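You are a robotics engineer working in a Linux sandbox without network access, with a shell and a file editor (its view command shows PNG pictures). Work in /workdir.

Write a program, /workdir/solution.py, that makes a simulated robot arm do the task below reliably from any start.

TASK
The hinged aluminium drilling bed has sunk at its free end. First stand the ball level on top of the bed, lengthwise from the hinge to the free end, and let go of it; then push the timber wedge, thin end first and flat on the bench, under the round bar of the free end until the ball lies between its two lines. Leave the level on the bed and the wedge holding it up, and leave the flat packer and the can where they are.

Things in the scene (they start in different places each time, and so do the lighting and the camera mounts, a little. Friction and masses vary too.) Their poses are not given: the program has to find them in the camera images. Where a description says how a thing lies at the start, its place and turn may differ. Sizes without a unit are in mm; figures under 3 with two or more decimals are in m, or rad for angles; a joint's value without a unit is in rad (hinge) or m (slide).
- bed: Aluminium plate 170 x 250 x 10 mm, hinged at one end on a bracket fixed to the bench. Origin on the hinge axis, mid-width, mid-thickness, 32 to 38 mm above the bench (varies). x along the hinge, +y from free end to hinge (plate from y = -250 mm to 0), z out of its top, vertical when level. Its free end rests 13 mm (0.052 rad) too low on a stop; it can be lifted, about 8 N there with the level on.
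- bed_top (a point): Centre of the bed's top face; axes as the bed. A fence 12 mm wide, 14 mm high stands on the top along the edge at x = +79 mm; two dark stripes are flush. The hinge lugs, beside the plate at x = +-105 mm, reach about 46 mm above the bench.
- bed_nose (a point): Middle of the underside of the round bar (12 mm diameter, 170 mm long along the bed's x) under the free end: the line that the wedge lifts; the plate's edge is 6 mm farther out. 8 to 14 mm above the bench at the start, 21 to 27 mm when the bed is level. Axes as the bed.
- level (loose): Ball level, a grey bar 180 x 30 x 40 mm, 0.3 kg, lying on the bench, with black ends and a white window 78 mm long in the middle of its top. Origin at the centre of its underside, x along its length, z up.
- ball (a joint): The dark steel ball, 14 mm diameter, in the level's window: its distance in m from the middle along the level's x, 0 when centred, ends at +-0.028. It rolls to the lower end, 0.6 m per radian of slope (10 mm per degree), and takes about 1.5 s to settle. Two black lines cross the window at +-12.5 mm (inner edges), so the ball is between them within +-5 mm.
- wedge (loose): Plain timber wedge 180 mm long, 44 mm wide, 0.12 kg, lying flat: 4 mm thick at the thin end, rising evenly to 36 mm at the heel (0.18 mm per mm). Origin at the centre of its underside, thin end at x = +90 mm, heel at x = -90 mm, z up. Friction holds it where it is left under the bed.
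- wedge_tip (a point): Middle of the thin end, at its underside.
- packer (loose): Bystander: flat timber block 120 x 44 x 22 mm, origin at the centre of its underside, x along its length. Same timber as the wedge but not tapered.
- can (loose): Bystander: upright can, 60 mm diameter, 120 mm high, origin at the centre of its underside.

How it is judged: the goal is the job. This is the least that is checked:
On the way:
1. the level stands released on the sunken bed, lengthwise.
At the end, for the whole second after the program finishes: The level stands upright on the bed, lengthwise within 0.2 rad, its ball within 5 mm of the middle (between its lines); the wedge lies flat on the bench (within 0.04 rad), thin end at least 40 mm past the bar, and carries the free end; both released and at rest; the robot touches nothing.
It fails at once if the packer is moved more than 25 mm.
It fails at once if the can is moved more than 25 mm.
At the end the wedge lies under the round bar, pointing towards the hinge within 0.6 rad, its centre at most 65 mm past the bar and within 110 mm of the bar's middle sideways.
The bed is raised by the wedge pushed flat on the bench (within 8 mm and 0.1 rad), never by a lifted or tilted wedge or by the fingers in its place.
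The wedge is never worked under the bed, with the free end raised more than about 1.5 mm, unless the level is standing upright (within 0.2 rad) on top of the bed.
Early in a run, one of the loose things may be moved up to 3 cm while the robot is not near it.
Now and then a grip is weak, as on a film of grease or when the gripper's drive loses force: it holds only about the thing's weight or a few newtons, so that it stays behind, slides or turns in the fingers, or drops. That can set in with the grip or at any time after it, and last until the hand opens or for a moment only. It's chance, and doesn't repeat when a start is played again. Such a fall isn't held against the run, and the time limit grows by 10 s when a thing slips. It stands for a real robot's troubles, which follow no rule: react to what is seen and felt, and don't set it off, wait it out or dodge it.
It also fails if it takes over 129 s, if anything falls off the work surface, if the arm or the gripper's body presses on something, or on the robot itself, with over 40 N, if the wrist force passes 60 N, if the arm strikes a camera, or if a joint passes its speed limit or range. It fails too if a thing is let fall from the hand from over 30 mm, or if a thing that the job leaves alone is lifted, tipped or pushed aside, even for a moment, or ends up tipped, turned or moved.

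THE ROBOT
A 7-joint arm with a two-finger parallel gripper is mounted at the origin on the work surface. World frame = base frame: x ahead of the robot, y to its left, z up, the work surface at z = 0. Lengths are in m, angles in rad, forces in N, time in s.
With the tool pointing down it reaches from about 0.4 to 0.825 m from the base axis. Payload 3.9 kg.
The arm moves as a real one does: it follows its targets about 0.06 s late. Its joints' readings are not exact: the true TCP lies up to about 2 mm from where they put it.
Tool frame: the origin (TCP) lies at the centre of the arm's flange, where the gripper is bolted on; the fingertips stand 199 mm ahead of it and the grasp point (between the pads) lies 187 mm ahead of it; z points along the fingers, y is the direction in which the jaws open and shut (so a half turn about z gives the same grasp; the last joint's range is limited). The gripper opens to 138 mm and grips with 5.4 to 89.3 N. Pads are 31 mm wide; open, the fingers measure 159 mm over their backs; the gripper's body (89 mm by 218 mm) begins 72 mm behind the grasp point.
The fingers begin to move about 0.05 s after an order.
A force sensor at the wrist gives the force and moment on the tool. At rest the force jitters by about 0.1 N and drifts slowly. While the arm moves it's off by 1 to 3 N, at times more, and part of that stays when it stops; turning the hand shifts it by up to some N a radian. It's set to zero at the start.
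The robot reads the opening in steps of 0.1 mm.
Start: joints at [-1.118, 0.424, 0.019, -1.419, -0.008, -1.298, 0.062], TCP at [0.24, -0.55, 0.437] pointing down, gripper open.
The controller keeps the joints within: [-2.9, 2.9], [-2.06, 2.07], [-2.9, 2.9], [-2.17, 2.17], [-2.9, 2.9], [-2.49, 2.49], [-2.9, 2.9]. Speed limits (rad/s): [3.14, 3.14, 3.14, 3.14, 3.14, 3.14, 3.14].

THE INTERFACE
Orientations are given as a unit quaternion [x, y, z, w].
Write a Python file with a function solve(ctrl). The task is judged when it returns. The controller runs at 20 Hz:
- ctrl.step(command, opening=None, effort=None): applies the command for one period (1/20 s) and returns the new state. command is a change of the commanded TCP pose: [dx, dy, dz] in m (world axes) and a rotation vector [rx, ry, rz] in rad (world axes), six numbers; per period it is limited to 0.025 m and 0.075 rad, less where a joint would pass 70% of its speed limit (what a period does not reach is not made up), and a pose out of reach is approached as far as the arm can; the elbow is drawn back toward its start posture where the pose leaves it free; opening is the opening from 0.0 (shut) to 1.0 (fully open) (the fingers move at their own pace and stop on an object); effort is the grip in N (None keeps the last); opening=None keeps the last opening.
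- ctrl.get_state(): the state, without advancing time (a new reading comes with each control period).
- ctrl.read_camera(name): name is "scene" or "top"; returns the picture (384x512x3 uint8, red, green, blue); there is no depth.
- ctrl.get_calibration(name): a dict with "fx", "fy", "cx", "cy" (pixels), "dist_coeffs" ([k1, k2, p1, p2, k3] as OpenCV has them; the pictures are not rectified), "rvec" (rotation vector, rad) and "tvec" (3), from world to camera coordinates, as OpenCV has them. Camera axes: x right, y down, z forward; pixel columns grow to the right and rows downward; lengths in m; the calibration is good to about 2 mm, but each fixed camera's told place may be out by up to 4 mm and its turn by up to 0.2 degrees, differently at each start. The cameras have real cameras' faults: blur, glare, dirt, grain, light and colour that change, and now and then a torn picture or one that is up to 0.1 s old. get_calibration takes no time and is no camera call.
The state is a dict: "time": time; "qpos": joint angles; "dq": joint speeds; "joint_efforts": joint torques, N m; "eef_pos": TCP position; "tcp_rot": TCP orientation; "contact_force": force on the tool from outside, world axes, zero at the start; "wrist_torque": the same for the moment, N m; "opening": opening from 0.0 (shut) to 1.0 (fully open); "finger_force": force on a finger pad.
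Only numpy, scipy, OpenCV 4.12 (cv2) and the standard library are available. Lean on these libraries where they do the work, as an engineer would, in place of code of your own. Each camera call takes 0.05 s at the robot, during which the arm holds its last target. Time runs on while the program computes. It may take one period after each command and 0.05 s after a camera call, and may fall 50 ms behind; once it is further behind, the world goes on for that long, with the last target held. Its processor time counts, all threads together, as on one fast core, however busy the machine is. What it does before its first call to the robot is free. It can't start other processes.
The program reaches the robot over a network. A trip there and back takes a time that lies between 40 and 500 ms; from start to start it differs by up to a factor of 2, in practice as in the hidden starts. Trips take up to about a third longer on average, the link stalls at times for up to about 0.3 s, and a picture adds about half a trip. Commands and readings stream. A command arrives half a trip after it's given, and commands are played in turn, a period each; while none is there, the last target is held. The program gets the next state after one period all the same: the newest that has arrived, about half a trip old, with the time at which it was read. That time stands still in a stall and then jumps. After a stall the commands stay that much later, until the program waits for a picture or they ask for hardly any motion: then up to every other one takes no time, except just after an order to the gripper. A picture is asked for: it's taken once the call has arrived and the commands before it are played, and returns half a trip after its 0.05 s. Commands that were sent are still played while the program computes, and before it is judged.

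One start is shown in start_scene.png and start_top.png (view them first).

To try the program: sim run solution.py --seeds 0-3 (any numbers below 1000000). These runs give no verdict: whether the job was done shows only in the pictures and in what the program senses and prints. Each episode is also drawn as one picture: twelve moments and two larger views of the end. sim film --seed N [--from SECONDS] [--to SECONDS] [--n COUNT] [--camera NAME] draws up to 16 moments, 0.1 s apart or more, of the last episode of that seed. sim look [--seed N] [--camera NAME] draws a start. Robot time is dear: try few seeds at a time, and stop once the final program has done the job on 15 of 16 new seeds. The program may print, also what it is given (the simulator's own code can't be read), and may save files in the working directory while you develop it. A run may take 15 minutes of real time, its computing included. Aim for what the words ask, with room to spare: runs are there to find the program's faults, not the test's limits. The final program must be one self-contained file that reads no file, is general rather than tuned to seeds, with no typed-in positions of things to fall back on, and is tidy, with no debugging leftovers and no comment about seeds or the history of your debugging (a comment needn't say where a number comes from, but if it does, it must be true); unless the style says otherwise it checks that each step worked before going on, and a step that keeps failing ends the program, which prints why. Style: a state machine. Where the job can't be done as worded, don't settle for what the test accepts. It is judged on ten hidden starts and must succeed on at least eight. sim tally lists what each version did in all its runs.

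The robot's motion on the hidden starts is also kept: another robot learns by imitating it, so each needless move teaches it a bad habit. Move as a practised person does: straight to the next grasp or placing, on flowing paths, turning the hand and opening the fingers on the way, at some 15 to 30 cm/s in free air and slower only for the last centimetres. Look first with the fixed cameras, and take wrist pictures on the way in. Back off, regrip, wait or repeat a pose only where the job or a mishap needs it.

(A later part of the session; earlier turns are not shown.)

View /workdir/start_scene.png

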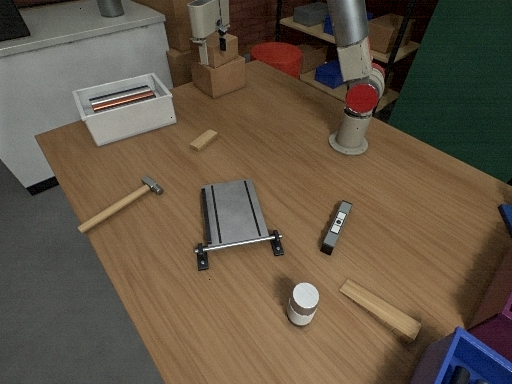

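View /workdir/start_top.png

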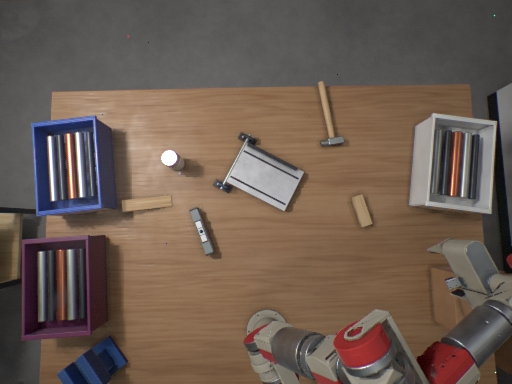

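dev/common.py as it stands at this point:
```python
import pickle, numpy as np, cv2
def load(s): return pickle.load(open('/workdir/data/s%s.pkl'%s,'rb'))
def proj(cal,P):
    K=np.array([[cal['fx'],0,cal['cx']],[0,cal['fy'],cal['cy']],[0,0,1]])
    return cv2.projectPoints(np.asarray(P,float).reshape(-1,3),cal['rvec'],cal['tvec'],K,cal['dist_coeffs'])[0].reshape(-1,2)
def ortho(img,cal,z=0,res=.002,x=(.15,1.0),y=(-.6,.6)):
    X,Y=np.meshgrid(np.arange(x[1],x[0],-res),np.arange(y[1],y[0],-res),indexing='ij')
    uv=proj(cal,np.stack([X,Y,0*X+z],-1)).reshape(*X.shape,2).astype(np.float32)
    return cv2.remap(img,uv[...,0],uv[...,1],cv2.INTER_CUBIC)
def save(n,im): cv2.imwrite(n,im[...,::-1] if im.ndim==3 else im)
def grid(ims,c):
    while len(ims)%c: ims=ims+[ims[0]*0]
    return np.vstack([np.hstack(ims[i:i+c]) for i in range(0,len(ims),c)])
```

```bash
cd /workdir; cat > dev/probe.py <<'E'
import pickle, numpy as np
from scipy.spatial.transform import Rotation as Ro
def solve(ctrl):
    log=[];pics=[]
    s=ctrl.get_state(); P=s['eef_pos'].copy(); R=Ro.from_quat(s['tcp_rot'])
    def step(p,r,tag,**k):
        nonlocal P,R
        s=ctrl.step(np.r_[p-P,(r*R.inv()).as_rotvec()],**k); P=p.copy();R=r
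        log.append((tag,P.copy(),R.as_quat(),s)); return s
    def down(y,t=0): return Ro.from_euler('z',y)*Ro.from_euler('x',np.pi)*Ro.from_euler('y',t)
    def move(p,r,T,tag,**k):
        p0,r0=P.copy(),R; w=(r*r0.inv()).as_rotvec(); n=int(T*20)
        for i in range(1,n+1):
            u=i/n;u=u*u*(3-2*u); step(p0+(np.array(p)-p0)*u,Ro.from_rotvec(w*u)*r0,tag,**k)
    def wait(n,tag,**k):
        for i in range(n): step(P,R,tag,**k)
    def pic():
        pics.append((ctrl.read_camera('scene'),ctrl.read_camera('top'),ctrl.get_state()))
    wait(10,'w0')
    move([.45,-.15,.30],down(0),2.5,'m1'); wait(12,'w1')
    move([.62,.36,.40],down(.5),3,'m2'); wait(10,'w2'); pic()
    move([.62,.36,.40],down(2.0),1.8,'m3',opening=.4); wait(10,'w3'); pic()
    move([.62,.36,.40],down(-1.0),3.4,'m4'); wait(10,'w4'); pic()
    move([.40,-.12,.30],down(-1.8),3,'m5'); wait(10,'w5')
    wait(25,'close',opening=0,effort=30); wait(15,'open',opening=.45)
    move([.40,-.12,.206],down(-1.8),1.2,'m6'); wait(12,'w6'); pic()
    f0=ctrl.get_state()['contact_force'][2]
    for i in range(100):
        s=step(P-[0,0,.0002],R,'touch')
        if s['contact_force'][2]-f0>8: break
    wait(14,'w7')
    move([.40,-.12,.26],R,1,'up'); wait(8,'w8')
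    move([.34,-.02,.28],down(-1.8,.4),1.5,'in'); wait(12,'w9');pic()
    pickle.dump((log,pics,{n:ctrl.get_calibration(n) for n in('top','scene')}),open('data/probe.pkl','wb'))
E
sim run dev/probe.py --seeds 1; cd dev; python3 - <<'E'
from common import *
from scipy.spatial.transform import Rotation as Ro
np.set_printoptions(precision=3,suppress=True,linewidth=200)
log,pics,cal=pickle.load(open('../data/probe.pkl','rb'))
for i,(t,P,q,s) in enumerate(log):
    last=i+1==len(log) or log[i+1][0]!=t
    if last or t in('w0','w1','close','open','w7') or (t=='touch' and i%2) or i%8==0:
        print(i,t,'%.2f'%s['time'],(s['eef_pos']-P)*1e3,(Ro.from_quat(s['tcp_rot'])*Ro.from_quat(q).inv()).as_rotvec(),s['contact_force'].round(1),s['wrist_torque'],'%.3f %.1f'%(s['opening'],s['finger_force']),(P,s['qpos'].round(2)) if last else '')
save('/tmp/z.png',grid([cv2.resize(p[k],None,fx=1.5,fy=1.5,interpolation=cv2.INTER_CUBIC) for p in pics for k in (0,1)],2))
E
ls ../pics
```

View /tmp/z.png

```text
seed 1: ran (36.74 s, 0.05 s of it while the program computed)
  peaks (forces smoothed over 0.04 s; joint_speed as a share of its limit): {'wrist_N': 26.23, 'joint_speed': 0.4}
seed 1 drawn, picture: /workdir/pics/film_25_1.png
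1 run
0 w0 0.00 [0. 0. 0.] [0. 0. 0.] [0. 0. 0.] [ 0.004 -0.009  0.003] 1.000 0.0 
1 w0 0.00 [0. 0. 0.] [0. 0. 0.] [0. 0. 0.] [ 0.004 -0.009  0.003] 1.000 0.0 
2 w0 0.00 [0. 0. 0.] [0. 0. 0.] [0. 0. 0.] [ 0.004 -0.009  0.003] 1.000 0.0 
3 w0 0.01 [-0.027 -0.028  0.228] [-0.001 -0.    -0.   ] [-0.1 -0.4  0.3] [-0.014  0.003 -0.001] 1.000 0.0 
4 w0 0.06 [ 0.1   -0.296 -0.421] [-0.001 -0.001 -0.   ] [ 0.5 -1.3 -1.5] [-0.127 -0.046  0.003] 1.000 0.0 
5 w0 0.12 [ 0.055 -0.027 -0.682] [ 0.001  0.    -0.   ] [-0.4  0.8 -2.1] [ 0.033  0.003 -0.001] 1.000 0.0 
6 w0 0.17 [-0.025 -0.207  0.183] [-0.002 -0.001 -0.   ] [-0.1  0.2  0.6] [-0.017  0.01  -0.   ] 1.000 0.0 
7 w0 0.23 [ 0.096 -0.161 -1.122] [ 0.001 -0.    -0.   ] [ 0.6 -0.  -3.6] [-0.006 -0.024 -0.002] 1.000 0.0 
8 w0 0.28 [-0.024  0.01  -0.446] [ 0.001  0.    -0.   ] [ 0.2  0.5 -1.4] [ 0.047  0.001 -0.005] 1.000 0.0 
9 w0 0.33 [-0.073 -0.16  -0.005] [-0.001 -0.    -0.   ] [-0.1  0.1  0.2] [-0.028  0.021  0.015] 1.000 0.0 (array([ 0.243, -0.549,  0.428]), array([-1.12,  0.43,  0.03, -1.43, -0.  , -1.29,  0.06]))
16 m1 0.65 [-11.012 -21.472   6.1  ] [ 0.001  0.    -0.062] [ 0.2  0.  -2.5] [-0.019 -0.013 -0.006] 1.000 0.0 
24 m1 1.04 [-41.54  -73.498  28.594] [-0.007  0.001 -0.217] [ 1.2  0.8 -0.5] [ 0.12  -0.169 -0.002] 1.000 0.0 
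32 m1 1.47 [-55.06  -99.376  40.124] [-0.012 -0.004 -0.293] [ 0.4  0.5 -2.1] [-0.001  0.     0.003] 1.000 0.0 
40 m1 1.86 [ -59.283 -107.795   43.414] [-0.01  -0.009 -0.318] [0.1 0.8 0.9] [ 0.025  0.006 -0.001] 1.000 0.0 
48 m1 2.24 [-53.221 -96.368  40.056] [-0.007 -0.012 -0.285] [ 1.9  1.3 -2.1] [ 0.031 -0.021  0.013] 1.000 0.0 
56 m1 2.67 [-29.273 -47.816  29.572] [-0.008 -0.02  -0.148] [ 1.   0.9 -0.4] [ 0.073 -0.011  0.014] 1.000 0.0 
59 m1 2.83 [-19.379 -27.672  23.224] [-0.008 -0.019 -0.09 ] [ 0.7  0.8 -1.1] [ 0.067 -0.004  0.026] 1.000 0.0 (array([ 0.45, -0.15,  0.3 ]), array([-0.51,  0.26,  0.23, -1.98, -0.08, -0.89, -0.15]))
60 w1 2.88 [-16.678 -22.293  21.457] [-0.008 -0.019 -0.074] [ 0.4  1.7 -1.4] [ 0.086 -0.008  0.017] 1.000 0.0 
61 w1 2.92 [-13.69  -16.667  19.17 ] [-0.008 -0.018 -0.058] [ 0.1  1.1 -1. ] [ 0.092 -0.005  0.009] 1.000 0.0 
62 w1 2.98 [-11.026 -12.027  16.84 ] [-0.008 -0.017 -0.044] [-0.2  1.1 -1.7] [ 0.068 -0.016  0.02 ] 1.000 0.0 
63 w1 3.01 [-9.383 -9.31  15.446] [-0.008 -0.017 -0.035] [-0.1  0.9 -1.6] [ 0.05  -0.003  0.008] 1.000 0.0 
64 w1 3.06 [-7.071 -5.492 13.573] [-0.007 -0.017 -0.024] [ 0.4  0.5 -1.9] [ 0.067 -0.016  0.017] 1.000 0.0 
65 w1 3.12 [-4.62  -1.092 11.462] [-0.006 -0.016 -0.011] [ 1.   1.3 -1.2] [ 0.12  -0.034  0.017] 1.000 0.0 
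66 w1 3.17 [-3.641  0.794 10.252] [-0.006 -0.016 -0.005] [ 1.1  1.5 -1.6] [ 0.124 -0.046  0.017] 1.000 0.0 
67 w1 3.23 [-3.53   1.036  9.365] [-0.007 -0.014 -0.003] [ 0.9  1.2 -1.8] [ 0.079 -0.017  0.011] 1.000 0.0 
68 w1 3.28 [-3.94   0.419  8.867] [-0.008 -0.013 -0.003] [ 0.7  0.9 -1.5] [ 0.03  -0.014  0.007] 1.000 0.0 
69 w1 3.33 [-4.489 -0.193  8.449] [-0.008 -0.012 -0.004] [ 0.1  0.6 -1.6] [0.023 0.005 0.003] 1.000 0.0 
70 w1 3.37 [-4.847 -0.493  8.192] [-0.008 -0.011 -0.005] [ 0.1  0.6 -1.4] [0.024 0.001 0.008] 1.000 0.0 
71 w1 3.42 [-5.331 -0.777  7.818] [-0.007 -0.01  -0.006] [ 0.6  0.8 -1.1] [ 0.035 -0.011  0.028] 1.000 0.0 (array([ 0.45, -0.15,  0.3 ]), array([-0.42,  0.29,  0.2 , -1.99, -0.08, -0.86, -0.17]))
72 m2 3.48 [-5.931 -1.304  7.353] [-0.007 -0.009 -0.008] [ 0.5  0.7 -1.3] [ 0.03  -0.009  0.016] 1.000 0.0 
80 m2 3.87 [-14.369 -32.041   2.627] [-0.006 -0.014 -0.039] [ 0.3  0.8 -1.7] [0.034 0.005 0.025] 1.000 0.0 
88 m2 4.27 [-30.493 -82.126  -7.639] [-0.007 -0.012 -0.096] [ 0.9  0.5 -1. ] [0.043 0.016 0.02 ] 1.000 0.0 
96 m2 4.67 [ -37.163 -101.869  -13.003] [-0.    -0.013 -0.11 ] [ 0.7 -0.4 -2. ] [0.008 0.009 0.02 ] 1.000 0.0 
104 m2 5.08 [ -42.15  -112.872  -11.268] [ 0.001 -0.02  -0.12 ] [-0.4  1.  -1.4] [0.017 0.019 0.016] 1.000 0.0 
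112 m2 5.47 [ -41.744 -109.854  -10.626] [ 0.004 -0.019 -0.117] [ 0.1  0.8 -1.4] [ 0.024 -0.003  0.013] 1.000 0.0 
120 m2 5.88 [-34.417 -86.207  -6.089] [ 0.006 -0.018 -0.093] [ 0.2  1.1 -1.3] [0.026 0.008 0.021] 1.000 0.0 
128 m2 6.27 [-23.927 -47.283   0.905] [ 0.007 -0.017 -0.053] [ 0.3  1.3 -0.6] [0.046 0.007 0.004] 1.000 0.0 
131 m2 6.40 [-19.941 -28.616   4.054] [ 0.006 -0.017 -0.033] [ 0.3  2.1 -0.9] [ 0.048 -0.01   0.016] 1.000 0.0 (array([0.62, 0.36, 0.4 ]), array([ 0.39,  0.58,  0.28, -1.26, -0.16, -1.31,  0.2 ]))
136 w2 6.67 [-11.505   0.617   9.268] [ 0.01  -0.016 -0.004] [-0.1  1.2 -0.7] [0.068 0.004 0.019] 1.000 0.0 
141 w2 6.92 [-4.823  1.772  9.643] [ 0.003 -0.02  -0.004] [-0.1  1.2 -1.5] [-0.001 -0.017  0.011] 1.000 0.0 (array([0.62, 0.36, 0.4 ]), array([ 0.44,  0.64,  0.27, -1.14, -0.17, -1.37,  0.19]))
144 m3 8.29 [-4.258  0.058  9.066] [ 0.002 -0.017 -0.036] [ 0.3  1.  -1.2] [ 0.026 -0.002  0.009] 1.000 0.0 
152 m3 8.64 [-4.508  0.412  8.987] [ 0.005 -0.015 -0.333] [ 0.1  1.  -1.2] [ 0.035 -0.012  0.001] 0.863 0.0 
160 m3 9.08 [-3.646  2.541  9.34 ] [ 0.015 -0.012 -0.53 ] [ 0.1  0.7 -1.6] [0.03  0.001 0.007] 0.400 0.0 
168 m3 9.47 [-1.009  1.701  8.236] [ 0.02  -0.009 -0.53 ] [-0.6  1.1 -1.6] [0.015 0.017 0.02 ] 0.400 0.0 
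176 m3 9.88 [-0.569  1.626  7.247] [ 0.022 -0.003 -0.281] [-0.5  1.  -1.2] [0.016 0.014 0.022] 0.400 0.0 
177 m3 9.94 [-0.56   1.598  7.275] [ 0.022 -0.003 -0.229] [-0.6  1.1 -1.6] [0.012 0.012 0.017] 0.400 0.0 (array([0.62, 0.36, 0.4 ]), array([ 0.36,  0.64,  0.39, -1.15, -0.22, -1.38, -1.05]))
184 w3 10.29 [-0.739  1.449  7.445] [ 0.021 -0.003 -0.017] [ 0.1  0.9 -1.1] [ 0.026 -0.025  0.006] 0.400 0.0 
187 w3 10.42 [-1.276  0.86   6.795] [ 0.019 -0.    -0.007] [-0.7  1.1 -1.4] [0.03  0.013 0.018] 0.400 0.0 (array([0.62, 0.36, 0.4 ]), array([ 0.36,  0.64,  0.39, -1.15, -0.22, -1.38, -1.27]))
192 m4 11.90 [-3.919 -0.65   9.032] [0.017 0.    0.039] [-0.7  1.2 -1.4] [0.01  0.015 0.016] 0.400 0.0 
200 m4 12.32 [-2.471 -3.874 10.224] [ 0.016 -0.003  0.23 ] [-0.6  0.9 -1.5] [0.029 0.007 0.016] 0.400 0.0 
208 m4 12.71 [-2.997 -4.626 13.623] [ 0.016 -0.013  0.401] [-0.8  0.8 -0.6] [0.016 0.022 0.017] 0.400 0.0 
216 m4 13.12 [-6.994  1.904 16.057] [ 0.02  -0.02   0.516] [-0.7  2.1 -0.9] [0.026 0.05  0.025] 0.400 0.0 
224 m4 13.52 [-8.617  5.041 15.808] [ 0.013 -0.025  0.579] [ 0.   1.  -1.5] [0.008 0.002 0.017] 0.400 0.0 
232 m4 13.92 [-8.183  5.193 15.455] [ 0.006 -0.026  0.556] [ 0.   0.8 -1.1] [0.017 0.02  0.014] 0.400 0.0 
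240 m4 14.29 [-8.099  5.219 15.16 ] [ 0.001 -0.021  0.5  ] [ 0.2  0.9 -0.9] [0.023 0.008 0.012] 0.400 0.0 
248 m4 14.72 [-8.021  5.22  14.933] [-0.002 -0.014  0.32 ] [ 0.3  0.3 -1.2] [ 0.016 -0.003  0.018] 0.400 0.0 
255 m4 15.07 [-7.99   5.214 14.862] [-0.002 -0.01   0.13 ] [ 0.5  0.  -1.1] [0.01  0.011 0.01 ] 0.400 0.0 (array([0.62, 0.36, 0.4 ]), array([ 0.68,  0.71, -0.2 , -1.04,  0.13, -1.4 ,  1.38]))
256 w4 15.12 [-7.99   5.214 14.862] [-0.002 -0.009  0.107] [ 0.  -0.  -1.3] [0.022 0.007 0.005] 0.400 0.0 
264 w4 15.51 [-6.704  4.112 14.202] [-0.006 -0.009 -0.004] [ 0.3  0.5 -1.2] [0.039 0.003 0.003] 0.400 0.0 
265 w4 15.53 [-6.225  3.564 14.029] [-0.007 -0.009 -0.005] [-0.   0.2 -1.4] [ 0.021  0.019 -0.002] 0.400 0.0 (array([0.62, 0.36, 0.4 ]), array([ 0.67,  0.71, -0.19, -1.04,  0.11, -1.41,  1.51]))
272 m5 17.12 [ 4.519 17.377 12.88 ] [-0.017 -0.003  0.022] [ 0.2 -0.  -1.3] [ 0.028 -0.007 -0.005] 0.400 0.0 
280 m5 17.51 [20.51  65.344 21.509] [-0.015 -0.003  0.102] [-0.6  2.1 -2. ] [0.23  0.089 0.005] 0.400 0.0 
288 m5 17.93 [36.389 92.619 28.079] [-0.017 -0.002  0.151] [ 0.9  0.5 -1.3] [ 0.035 -0.025  0.011] 0.400 0.0 
296 m5 18.32 [ 43.401 109.968  32.16 ] [-0.016 -0.001  0.181] [ 1.   0.9 -1.7] [ 0.033 -0.011  0.003] 0.400 0.0 
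304 m5 18.73 [ 42.902 106.549  32.111] [-0.016  0.001  0.176] [ 0.3 -1.2 -0.7] [0.034 0.007 0.001] 0.400 0.0 
312 m5 19.12 [37.295 91.824 29.597] [-0.016  0.004  0.151] [-0.7 -1.1 -2. ] [-0.     0.003  0.   ] 0.400 0.0 
320 m5 19.53 [21.879 54.946 22.149] [-0.014  0.007  0.088] [-0.2 -1.1 -1.5] [ 0.013  0.005 -0.002] 0.400 0.0 
325 m5 19.77 [ 9.397 27.276 16.706] [-0.013  0.006  0.039] [ 0.5 -1.5 -1.6] [ 0.005  0.008 -0.011] 0.400 0.0 (array([ 0.4 , -0.12,  0.3 ]), array([ 0.18,  0.3 , -0.38, -2.  ,  0.12, -0.88,  1.49]))
328 w5 19.89 [ 3.456 14.836 14.716] [-0.013  0.005  0.018] [-0.5  0.1 -1.2] [ 0.003  0.01  -0.008] 0.400 0.0 
335 w5 20.27 [-3.579 -1.024  9.484] [-0.013  0.009 -0.008] [-0.2  0.1 -1.3] [ 0.054 -0.017 -0.002] 0.400 0.0 (array([ 0.4 , -0.12,  0.3 ]), array([ 0.13,  0.3 , -0.4 , -2.01,  0.14, -0.86,  1.46]))
336 close 20.33 [-3.567 -1.06   9.375] [-0.013  0.009 -0.008] [-0.3 -0.2 -1.4] [ 0.013 -0.013 -0.013] 0.400 0.0 
337 close 20.38 [-3.545 -1.031  9.31 ] [-0.013  0.009 -0.008] [-0.2 -0.1 -1.3] [ 0.029 -0.009 -0.017] 0.400 0.0 
338 close 20.40 [-3.528 -1.02   9.291] [-0.013  0.009 -0.008] [-0.3 -0.1 -1.4] [ 0.036 -0.022 -0.004] 0.400 0.0 
339 close 20.45 [-3.545 -1.076  9.247] [-0.013  0.009 -0.009] [-0.1  0.1 -1.6] [ 0.027 -0.02  -0.013] 0.400 0.0 
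340 close 20.53 [-3.589 -1.261  9.217] [-0.013  0.009 -0.009] [-0.2 -0.1 -1.3] [ 0.034  0.005 -0.013] 0.400 0.0 
341 close 20.58 [-3.626 -1.358  9.21 ] [-0.013  0.01  -0.009] [-0.4 -0.3 -1.4] [ 0.036 -0.005 -0.001] 0.400 0.0 
342 close 20.62 [-3.646 -1.429  9.214] [-0.013  0.01  -0.009] [-0.4 -0.3 -1.4] [ 0.024 -0.012  0.005] 0.400 0.0 
343 close 20.68 [-3.675 -1.533  9.214] [-0.013  0.01  -0.01 ] [-0.3 -0.2 -1.2] [ 0.021 -0.008 -0.006] 0.400 0.0 
344 close 20.73 [-3.704 -1.619  9.213] [-0.013  0.01  -0.01 ] [-0.3 -0.3 -1.2] [ 0.023 -0.005  0.005] 0.368 0.0 
345 close 20.77 [-3.717 -1.676  9.216] [-0.013  0.01  -0.01 ] [-0.3 -0.2 -1.2] [ 0.022 -0.01  -0.005] 0.307 0.0 
346 close 20.82 [-3.738 -1.727  9.212] [-0.013  0.01  -0.01 ] [-0.3 -0.2 -1.2] [ 0.026 -0.001  0.002] 0.217 0.0 
347 close 20.87 [-3.75  -1.779  9.213] [-0.013  0.01  -0.011] [-0.3 -0.4 -1.3] [ 0.03  -0.009 -0.017] 0.138 0.0 
348 close 20.90 [-3.763 -1.823  9.215] [-0.013  0.01  -0.011] [-0.3 -0.5 -1.4] [ 0.036 -0.    -0.001] 0.075 0.0 
349 close 20.98 [-3.792 -1.916  9.214] [-0.013  0.01  -0.011] [-0.3 -0.2 -1.3] [ 0.036  0.001 -0.004] 0.013 0.0 
350 close 21.02 [-3.807 -1.964  9.215] [-0.013  0.01  -0.012] [-0.3 -0.2 -1.3] [ 0.023 -0.009  0.002] 0.006 0.0 
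351 close 21.07 [-3.882 -1.859  8.96 ] [-0.013  0.009 -0.011] [-0.4 -0.6 -1.3] [ 0.002 -0.003 -0.004] 0.003 0.0 
352 close 21.12 [-3.891 -1.533  8.739] [-0.013  0.009 -0.011] [-0.2 -0.1 -1.5] [ 0.031 -0.011 -0.   ] 0.003 0.0 
353 close 21.18 [-3.848 -1.384  8.715] [-0.013  0.01  -0.011] [-0.2 -0.  -1.5] [ 0.043 -0.01  -0.009] 0.003 0.0 
354 close 21.21 [-3.776 -1.362  8.687] [-0.013  0.01  -0.01 ] [-0.1 -0.3 -1.4] [ 0.023 -0.021 -0.002] 0.003 0.0 
355 close 21.25 [-3.75  -1.317  8.691] [-0.013  0.01  -0.01 ] [-0.2 -0.3 -1.4] [ 0.032 -0.006  0.009] 0.003 0.0 
356 close 21.28 [-3.711 -1.284  8.679] [-0.013  0.01  -0.009] [-0.1 -0.3 -1.4] [ 0.032 -0.007 -0.007] 0.003 0.0 
357 close 21.33 [-3.668 -1.236  8.652] [-0.013  0.01  -0.009] [-0.2 -0.2 -1.3] [ 0.017 -0.015 -0.009] 0.003 0.0 
358 close 21.38 [-3.645 -1.21   8.65 ] [-0.014  0.01  -0.009] [-0.3 -0.3 -1.3] [0.031 0.001 0.   ] 0.003 0.0 
359 close 21.48 [-3.594 -1.17   8.621] [-0.014  0.01  -0.009] [-0.2 -0.1 -1.3] [ 0.024 -0.011  0.005] 0.003 0.0 
360 close 21.52 [-3.556 -1.167  8.614] [-0.014  0.01  -0.009] [-0.2 -0.2 -1.3] [ 0.017 -0.024 -0.011] 0.003 0.0 (array([ 0.4 , -0.12,  0.3 ]), array([ 0.12,  0.3 , -0.4 , -2.01,  0.13, -0.86,  1.46]))
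361 open 21.57 [-3.558 -1.153  8.602] [-0.014  0.01  -0.009] [-0.3 -0.3 -1.3] [ 0.029 -0.007  0.   ] 0.003 0.0 
362 open 21.62 [-3.524 -1.153  8.593] [-0.014  0.01  -0.009] [-0.2 -0.2 -1.3] [ 0.029 -0.01   0.005] 0.003 0.0 
363 open 21.67 [-3.519 -1.145  8.586] [-0.014  0.01  -0.009] [-0.3 -0.2 -1.2] [ 0.018 -0.013 -0.001] 0.003 0.0 
364 open 21.73 [-3.496 -1.145  8.572] [-0.014  0.01  -0.009] [-0.3 -0.3 -1.2] [ 0.033 -0.002 -0.003] 0.003 0.0 
365 open 21.77 [-3.483 -1.144  8.566] [-0.014  0.01  -0.009] [-0.2 -0.3 -1.3] [ 0.024 -0.01  -0.011] 0.003 0.0 
366 open 21.82 [-3.471 -1.143  8.553] [-0.014  0.01  -0.009] [-0.2 -0.2 -1.2] [ 0.016 -0.01   0.   ] 0.003 0.0 
367 open 21.87 [-3.459 -1.144  8.552] [-0.014  0.01  -0.009] [-0.3 -0.3 -1.2] [ 0.028 -0.005 -0.006] 0.003 0.0 
368 open 21.93 [-3.469 -1.133  8.544] [-0.014  0.011 -0.009] [-0.2 -0.3 -1.3] [ 0.027 -0.008 -0.004] 0.003 0.0 
369 open 21.96 [-3.516 -1.116  8.531] [-0.014  0.011 -0.009] [-0.3 -0.2 -1.3] [ 0.032 -0.006 -0.006] 0.003 0.0 
370 open 22.01 [-3.516 -1.111  8.522] [-0.014  0.011 -0.009] [-0.2 -0.2 -1.4] [ 0.035 -0.018 -0.016] 0.046 0.0 
371 open 22.07 [-3.504 -1.11   8.518] [-0.014  0.011 -0.009] [-0.2 -0.2 -1.3] [ 0.028 -0.02  -0.007] 0.156 0.0 
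372 open 22.10 [-3.508 -1.108  8.508] [-0.014  0.011 -0.009] [-0.2 -0.2 -1.3] [ 0.027 -0.013 -0.002] 0.202 0.0 
373 open 22.13 [-3.507 -1.105  8.504] [-0.014  0.011 -0.009] [-0.2 -0.2 -1.4] [ 0.021 -0.001 -0.009] 0.266 0.0 
374 open 22.23 [-3.492 -1.103  8.488] [-0.014  0.011 -0.009] [-0.2 -0.3 -1.4] [ 0.025 -0.012 -0.003] 0.420 0.0 
375 open 22.26 [-3.49  -1.102  8.486] [-0.014  0.011 -0.009] [-0.2 -0.2 -1.3] [ 0.026 -0.007 -0.01 ] 0.432 0.0 (array([ 0.4 , -0.12,  0.3 ]), array([ 0.12,  0.3 , -0.4 , -2.01,  0.13, -0.86,  1.46]))
376 m6 22.30 [-3.478 -1.104  8.957] [-0.014  0.011 -0.009] [-0.2 -0.2 -1.3] [ 0.017 -0.009 -0.005] 0.442 0.0 
384 m6 22.72 [-3.419 -1.102 38.255] [-0.014  0.011 -0.009] [-0.4 -0.3 -1.2] [ 0.034  0.007 -0.011] 0.450 0.0 
392 m6 23.12 [-3.624 -1.167 58.785] [-0.014  0.007 -0.008] [-0.7 -0.1 -2.1] [ 0.027 -0.008  0.001] 0.450 0.0 
399 m6 23.46 [-3.429 -1.139 39.698] [-0.014  0.01  -0.008] [-0.5 -0.1 -1.2] [ 0.027 -0.007 -0.01 ] 0.450 0.0 (array([ 0.4  , -0.12 ,  0.206]), array([ 0.08,  0.41, -0.36, -2.08,  0.2 , -0.69,  1.4 ]))
400 w6 23.52 [-3.454 -1.14  33.349] [-0.014  0.01  -0.008] [ 0.  -0.3 -1.9] [ 0.03  -0.003 -0.009] 0.450 0.0 
408 w6 23.93 [-3.592 -1.228  8.968] [-0.013  0.01  -0.009] [-0.3 -0.2 -1.6] [ 0.019  0.002 -0.013] 0.450 0.0 
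411 w6 24.07 [-3.58  -1.237  8.995] [-0.013  0.01  -0.009] [-0.5 -0.1 -1.4] [ 0.023  0.009 -0.002] 0.450 0.0 (array([ 0.4  , -0.12 ,  0.206]), array([ 0.05,  0.46, -0.34, -2.1 ,  0.23, -0.61,  1.37]))
413 touch 25.38 [-3.525 -1.238  9.409] [-0.013  0.01  -0.009] [-0.2 -0.1 -1.3] [ 0.017 -0.011 -0.009] 0.450 0.0 
415 touch 25.48 [-3.521 -1.24   9.811] [-0.013  0.01  -0.009] [-0.2 -0.2 -1.3] [ 0.022 -0.024 -0.001] 0.450 0.0 
416 touch 25.53 [-3.538 -1.233 10.002] [-0.013  0.01  -0.009] [-0.2 -0.1 -1.3] [ 0.032  0.004 -0.012] 0.450 0.0 
417 touch 25.58 [-3.53  -1.237 10.206] [-0.013  0.01  -0.009] [-0.2 -0.1 -1.3] [ 0.021 -0.013 -0.007] 0.450 0.0 
419 touch 25.68 [-3.539 -1.236 10.602] [-0.013  0.01  -0.009] [-0.3 -0.1 -1.2] [ 0.03  -0.001  0.001] 0.450 0.0 
421 touch 25.78 [-3.539 -1.235 11.002] [-0.013  0.01  -0.009] [-0.3 -0.1 -1.2] [ 0.019 -0.006 -0.011] 0.450 0.0 
423 touch 25.88 [-3.472 -1.17  11.362] [-0.013  0.009 -0.009] [-0.3  0.1 -1.2] [0.045 0.014 0.002] 0.450 0.0 
424 touch 25.93 [-3.312 -1.247 11.366] [-0.014  0.009 -0.009] [-0.1 -0.3 -1.1] [ 0.005 -0.036 -0.008] 0.450 0.0 
425 touch 25.98 [-3.264 -1.085 11.282] [-0.014  0.009 -0.008] [-0.1 -0.2 -1.1] [ 0.004 -0.019 -0.002] 0.450 0.0 
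427 touch 26.07 [-3.688 -0.732 10.986] [-0.013  0.01  -0.008] [-0.1 -0.2 -1.3] [ 0.034  0.018 -0.001] 0.450 0.0 
429 touch 26.18 [-3.589 -0.614 10.853] [-0.013  0.01  -0.008] [-0.2 -0.2 -1.4] [ 0.022 -0.019 -0.006] 0.450 0.0 
431 touch 26.28 [-3.578 -0.766 10.784] [-0.013  0.01  -0.008] [-0.2 -0.3 -1.4] [ 0.029 -0.005 -0.01 ] 0.450 0.0 
432 touch 26.33 [-3.567 -0.832 10.779] [-0.013  0.01  -0.008] [-0.1 -0.2 -1.3] [ 0.028 -0.011  0.003] 0.450 0.0 
433 touch 26.38 [-3.566 -0.899 10.776] [-0.013  0.01  -0.008] [-0.3 -0.2 -1.3] [ 0.031 -0.012 -0.001] 0.450 0.0 
435 touch 26.48 [-3.568 -0.996 10.808] [-0.013  0.01  -0.008] [-0.2 -0.1 -1.4] [ 0.034 -0.01  -0.017] 0.450 0.0 
437 touch 26.58 [-3.567 -1.07  10.85 ] [-0.013  0.01  -0.009] [-0.2 -0.2 -1.4] [ 0.031 -0.005 -0.   ] 0.450 0.0 
439 touch 26.68 [-3.573 -1.102 10.881] [-0.013  0.01  -0.009] [-0.3 -0.3 -1.2] [ 0.02   0.003 -0.007] 0.450 0.0 
440 touch 26.71 [-3.57  -1.111 10.948] [-0.013  0.01  -0.009] [-0.4 -0.3 -1.2] [ 0.025 -0.007 -0.017] 0.450 0.0 
441 touch 26.79 [-3.569 -1.124 10.816] [-0.013  0.01  -0.009] [-0.3 -0.2 -1.2] [ 0.028 -0.017 -0.01 ] 0.450 0.0 
443 touch 26.80 [-3.569 -1.123 11.182] [-0.013  0.01  -0.009] [-0.4 -0.4 -1.1] [ 0.03  -0.005 -0.002] 0.450 0.0 
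445 touch 26.98 [-3.564 -1.127 10.853] [-0.013  0.01  -0.009] [-0.3 -0.2 -1.2] [ 0.019 -0.011 -0.009] 0.450 0.0 
447 touch 27.08 [-3.565 -1.123 10.873] [-0.013  0.01  -0.009] [-0.2 -0.3 -1.4] [ 0.026 -0.01  -0.012] 0.450 0.0 
448 touch 27.12 [-3.583 -1.118 11.029] [-0.013  0.01  -0.009] [-0.3 -0.3 -1.3] [ 0.026 -0.003 -0.007] 0.450 0.0 
449 touch 27.19 [-3.552 -1.122 11.222] [-0.013  0.01  -0.009] [-0.2 -0.2 -1.2] [ 0.019 -0.022 -0.017] 0.450 0.0 
451 touch 27.23 [-3.533 -1.128 11.537] [-0.013  0.01  -0.009] [-0.2 -0.3 -1. ] [ 0.024 -0.026 -0.003] 0.450 0.0 
453 touch 27.38 [-3.56  -1.117 11.212] [-0.013  0.01  -0.009] [-0.2 -0.1 -1.2] [ 0.024 -0.01  -0.016] 0.450 0.0 
455 touch 27.45 [-3.562 -1.116 11.338] [-0.013  0.01  -0.009] [-0.2 -0.1 -1.5] [ 0.026 -0.004 -0.01 ] 0.450 0.0 
456 touch 27.50 [-3.562 -1.115 11.334] [-0.013  0.01  -0.009] [-0.4 -0.3 -1.2] [ 0.029 -0.024  0.007] 0.450 0.0 
457 touch 27.57 [-3.56  -1.117 11.238] [-0.013  0.01  -0.009] [-0.2 -0.2 -1.3] [ 0.017 -0.005 -0.007] 0.450 0.0 
459 touch 27.67 [-3.56  -1.119 11.276] [-0.013  0.01  -0.009] [-0.2 -0.3 -1.2] [ 0.022 -0.003 -0.001] 0.450 0.0 
461 touch 27.78 [-3.56  -1.118 11.214] [-0.013  0.01  -0.009] [-0.4 -0.2 -1.2] [ 0.025 -0.008 -0.006] 0.450 0.0 
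463 touch 27.88 [-3.558 -1.116 11.218] [-0.013  0.01  -0.009] [-0.2 -0.2 -1.2] [ 0.016 -0.    -0.011] 0.450 0.0 
464 touch 27.93 [-3.56  -1.117 11.219] [-0.013  0.01  -0.009] [-0.2 -0.1 -1.2] [ 0.023 -0.007 -0.008] 0.450 0.0 
465 touch 27.98 [-3.559 -1.117 11.22 ] [-0.013  0.01  -0.009] [-0.2 -0.2 -1.3] [ 0.033 -0.003 -0.009] 0.450 0.0 
467 touch 28.08 [-3.559 -1.119 11.221] [-0.013  0.01  -0.009] [-0.1 -0.1 -1.2] [ 0.014 -0.016 -0.002] 0.450 0.0 
469 touch 28.14 [-3.56  -1.118 11.388] [-0.013  0.01  -0.009] [-0.1 -0.1 -1.1] [ 0.027 -0.011 -0.004] 0.450 0.0 
471 touch 28.28 [-3.558 -1.117 11.221] [-0.013  0.01  -0.009] [-0.1 -0.3 -1.2] [ 0.026 -0.013  0.006] 0.450 0.0 
472 touch 28.33 [-3.559 -1.118 11.221] [-0.013  0.01  -0.009] [ 0.  -0.3 -1.3] [ 0.016 -0.009 -0.006] 0.450 0.0 
473 touch 28.35 [-3.559 -1.117 11.355] [-0.013  0.01  -0.009] [-0.  -0.2 -1.3] [ 0.021  0.    -0.004] 0.450 0.0 
475 touch 28.47 [-3.559 -1.117 11.289] [-0.013  0.01  -0.009] [-0.  -0.3 -1.2] [ 0.028 -0.016 -0.012] 0.450 0.0 
477 touch 28.58 [-3.558 -1.117 11.222] [-0.013  0.01  -0.009] [-0.1 -0.4 -1.2] [ 0.035 -0.018 -0.008] 0.450 0.0 
479 touch 28.68 [-3.559 -1.117 11.222] [-0.013  0.01  -0.009] [-0.2 -0.1 -1.3] [ 0.024 -0.014 -0.011] 0.450 0.0 
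480 touch 28.73 [-3.559 -1.117 11.221] [-0.013  0.01  -0.009] [-0.3 -0.2 -1.3] [ 0.035  0.001 -0.005] 0.450 0.0 
481 touch 28.78 [-3.558 -1.118 11.222] [-0.013  0.01  -0.009] [-0.  -0.2 -1.2] [ 0.039 -0.018 -0.   ] 0.450 0.0 
483 touch 28.89 [-3.559 -1.119 11.189] [-0.013  0.01  -0.009] [-0.2 -0.2 -1.2] [ 0.026 -0.005  0.004] 0.450 0.0 
485 touch 28.98 [-3.559 -1.117 11.221] [-0.013  0.01  -0.009] [-0.2 -0.2 -1.3] [ 0.026 -0.008  0.001] 0.450 0.0 
487 touch 29.08 [-3.559 -1.118 11.221] [-0.013  0.01  -0.009] [-0.1 -0.2 -1.3] [ 0.031 -0.01  -0.006] 0.450 0.0 
488 touch 29.13 [-3.56  -1.118 11.222] [-0.013  0.01  -0.009] [-0.1 -0.1 -1.3] [ 0.032  0.006 -0.015] 0.450 0.0 
489 touch 29.18 [-3.56  -1.118 11.222] [-0.013  0.01  -0.009] [-0.2  0.  -1.2] [ 0.03  -0.01  -0.003] 0.450 0.0 
491 touch 29.28 [-3.559 -1.118 11.223] [-0.013  0.01  -0.009] [-0.2 -0.1 -1.3] [ 0.026 -0.006 -0.001] 0.450 0.0 
493 touch 29.38 [-3.56  -1.119 11.255] [-0.013  0.01  -0.009] [-0.3  0.1 -1.2] [ 0.023 -0.009 -0.009] 0.450 0.0 
495 touch 29.45 [-3.56  -1.117 11.355] [-0.013  0.01  -0.009] [-0.2 -0.1 -1.2] [ 0.023 -0.011  0.001] 0.450 0.0 
496 touch 29.53 [-3.559 -1.118 11.221] [-0.013  0.01  -0.009] [-0.1 -0.1 -1.2] [ 0.026  0.    -0.013] 0.450 0.0 
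497 touch 29.57 [-3.56  -1.118 11.288] [-0.013  0.01  -0.009] [-0.  -0.1 -1.2] [ 0.018 -0.015 -0.009] 0.450 0.0 
499 touch 29.68 [-3.534 -1.155 11.433] [-0.013  0.01  -0.009] [-0.5  0.1  2. ] [ 0.084 -0.049  0.   ] 0.450 1.6 
501 touch 29.77 [-3.49  -1.219 11.784] [-0.013  0.01  -0.008] [-1.1  0.2  5.6] [ 0.105 -0.096  0.005] 0.450 3.4 
502 touch 29.82 [-3.471 -1.261 11.96 ] [-0.013  0.01  -0.008] [-1.1  0.1  7.5] [ 0.098 -0.12   0.006] 0.450 4.4 (array([ 0.4  , -0.12 ,  0.188]), array([ 0.04,  0.49, -0.32, -2.11,  0.25, -0.58,  1.35]))
503 w7 29.88 [-3.454 -1.316 11.938] [-0.013  0.011 -0.007] [-1.3  0.3  9.5] [ 0.093 -0.147  0.002] 0.450 5.4 
504 w7 29.91 [-3.449 -1.339 11.931] [-0.013  0.011 -0.007] [-1.3  0.2 10.4] [ 0.104 -0.166  0.005] 0.450 5.8 
505 w7 29.96 [-3.436 -1.381 11.915] [-0.012  0.011 -0.006] [-1.5  0.4 11.9] [ 0.125 -0.198  0.004] 0.450 6.6 
506 w7 30.02 [-3.421 -1.422 11.898] [-0.012  0.011 -0.006] [-1.7  0.4 13.7] [ 0.133 -0.225  0.008] 0.450 7.5 
507 w7 30.09 [-3.402 -1.476 11.878] [-0.012  0.011 -0.006] [-2.   0.6 16.2] [ 0.145 -0.267  0.004] 0.450 8.7 
508 w7 30.12 [-3.405 -1.494 11.866] [-0.012  0.011 -0.006] [-2.3  0.7 17.4] [ 0.176 -0.238  0.01 ] 0.450 9.3 
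509 w7 30.17 [-3.407 -1.553 11.849] [-0.012  0.011 -0.004] [-2.7  0.8 19.1] [ 0.199 -0.19   0.01 ] 0.450 10.2 
510 w7 30.23 [-3.412 -1.611 11.825] [-0.012  0.011 -0.004] [-3.3  1.2 21.6] [ 0.255 -0.153 -0.001] 0.450 11.4 
511 w7 30.29 [-3.412 -1.639 11.805] [-0.012  0.011 -0.003] [-3.8  1.3 23.8] [ 0.284 -0.106  0.003] 0.450 12.5 
512 w7 30.33 [-3.409 -1.646 11.793] [-0.012  0.011 -0.003] [-4.4  1.4 25.2] [ 0.298 -0.076  0.007] 0.450 13.2 
513 w7 30.38 [-3.408 -1.655 11.785] [-0.012  0.011 -0.003] [-4.4  1.6 26.1] [ 0.312 -0.046 -0.009] 0.450 13.6 
514 w7 30.43 [-3.41  -1.66  11.784] [-0.012  0.011 -0.003] [-4.4  1.5 26. ] [ 0.316 -0.043 -0.001] 0.450 13.6 
515 w7 30.48 [-3.411 -1.659 11.784] [-0.012  0.011 -0.003] [-4.5  1.6 26. ] [ 0.301 -0.049 -0.009] 0.450 13.6 
516 w7 30.52 [-3.411 -1.659 11.785] [-0.012  0.011 -0.003] [-4.5  1.5 25.9] [ 0.308 -0.06  -0.001] 0.450 13.6 (array([ 0.4  , -0.12 ,  0.188]), array([ 0.04,  0.49, -0.32, -2.11,  0.25, -0.58,  1.34]))
520 up 30.73 [-3.409 -1.658  4.276] [-0.012  0.011 -0.003] [-4.5  1.6 26. ] [ 0.308 -0.053 -0.001] 0.450 13.6 
528 up 31.13 [ -3.564  -1.082 -34.776] [-0.013  0.01  -0.01 ] [-0.3 -2.7  1.6] [-0.509 -0.16  -0.066] 0.450 2.1 
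536 up 31.54 [ -3.987  -0.458 -21.151] [-0.013  0.011 -0.008] [-0.   0.1 -1.4] [ 0.028 -0.015  0.002] 0.450 0.0 (array([ 0.4 , -0.12,  0.26]), array([ 0.08,  0.42, -0.36, -2.09,  0.21, -0.68,  1.39]))
544 w8 31.93 [-3.647 -1.052  8.743] [-0.013  0.009 -0.009] [-0.3 -0.1 -0.9] [ 0.023 -0.005 -0.007] 0.450 0.0 (array([ 0.4 , -0.12,  0.26]), array([ 0.1 ,  0.37, -0.39, -2.06,  0.18, -0.75,  1.42]))
552 in 32.33 [  6.834 -18.587   5.624] [ 0.055 -0.006 -0.009] [-0.2 -0.3 -1.2] [ 0.014 -0.015 -0.005] 0.450 0.0 
560 in 32.73 [ 24.517 -43.875   2.538] [ 0.148 -0.034 -0.01 ] [-0.  -0.5 -1. ] [ 0.077 -0.025 -0.007] 0.450 0.0 
568 in 33.12 [ 24.958 -42.566   3.   ] [ 0.147 -0.04  -0.009] [-0.7 -0.3 -1.6] [ 0.276 -0.073 -0.001] 0.450 0.0 
574 in 33.43 [ 13.217 -22.577   8.516] [ 0.075 -0.027 -0.004] [-0.5  0.5 -0.7] [ 0.389 -0.079 -0.007] 0.450 0.0 (array([ 0.34, -0.02,  0.28]), array([ 0.74,  0.39, -0.77, -2.15, -0.06, -0.76,  1.85]))
576 w9 33.53 [  8.621 -13.839   9.809] [ 0.045 -0.019 -0.001] [-1.4  0.2 -0.9] [ 0.408 -0.057 -0.013] 0.450 0.0 
584 w9 33.93 [-1.406  1.388 10.856] [-0.011 -0.001 -0.001] [-0.7 -0.5 -0.7] [ 0.477 -0.08  -0.015] 0.450 0.0 
586 w9 34.01 [-2.056  0.869 10.345] [-0.012  0.001 -0.003] [-0.2 -0.2 -1.2] [ 0.508 -0.117 -0.005] 0.450 0.0 (array([ 0.34, -0.02,  0.28]), array([ 0.96,  0.49, -0.95, -2.16, -0.  , -0.8 ,  1.85]))
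film_25_1.png
look_1.png
look_2.png
look_3.png
```

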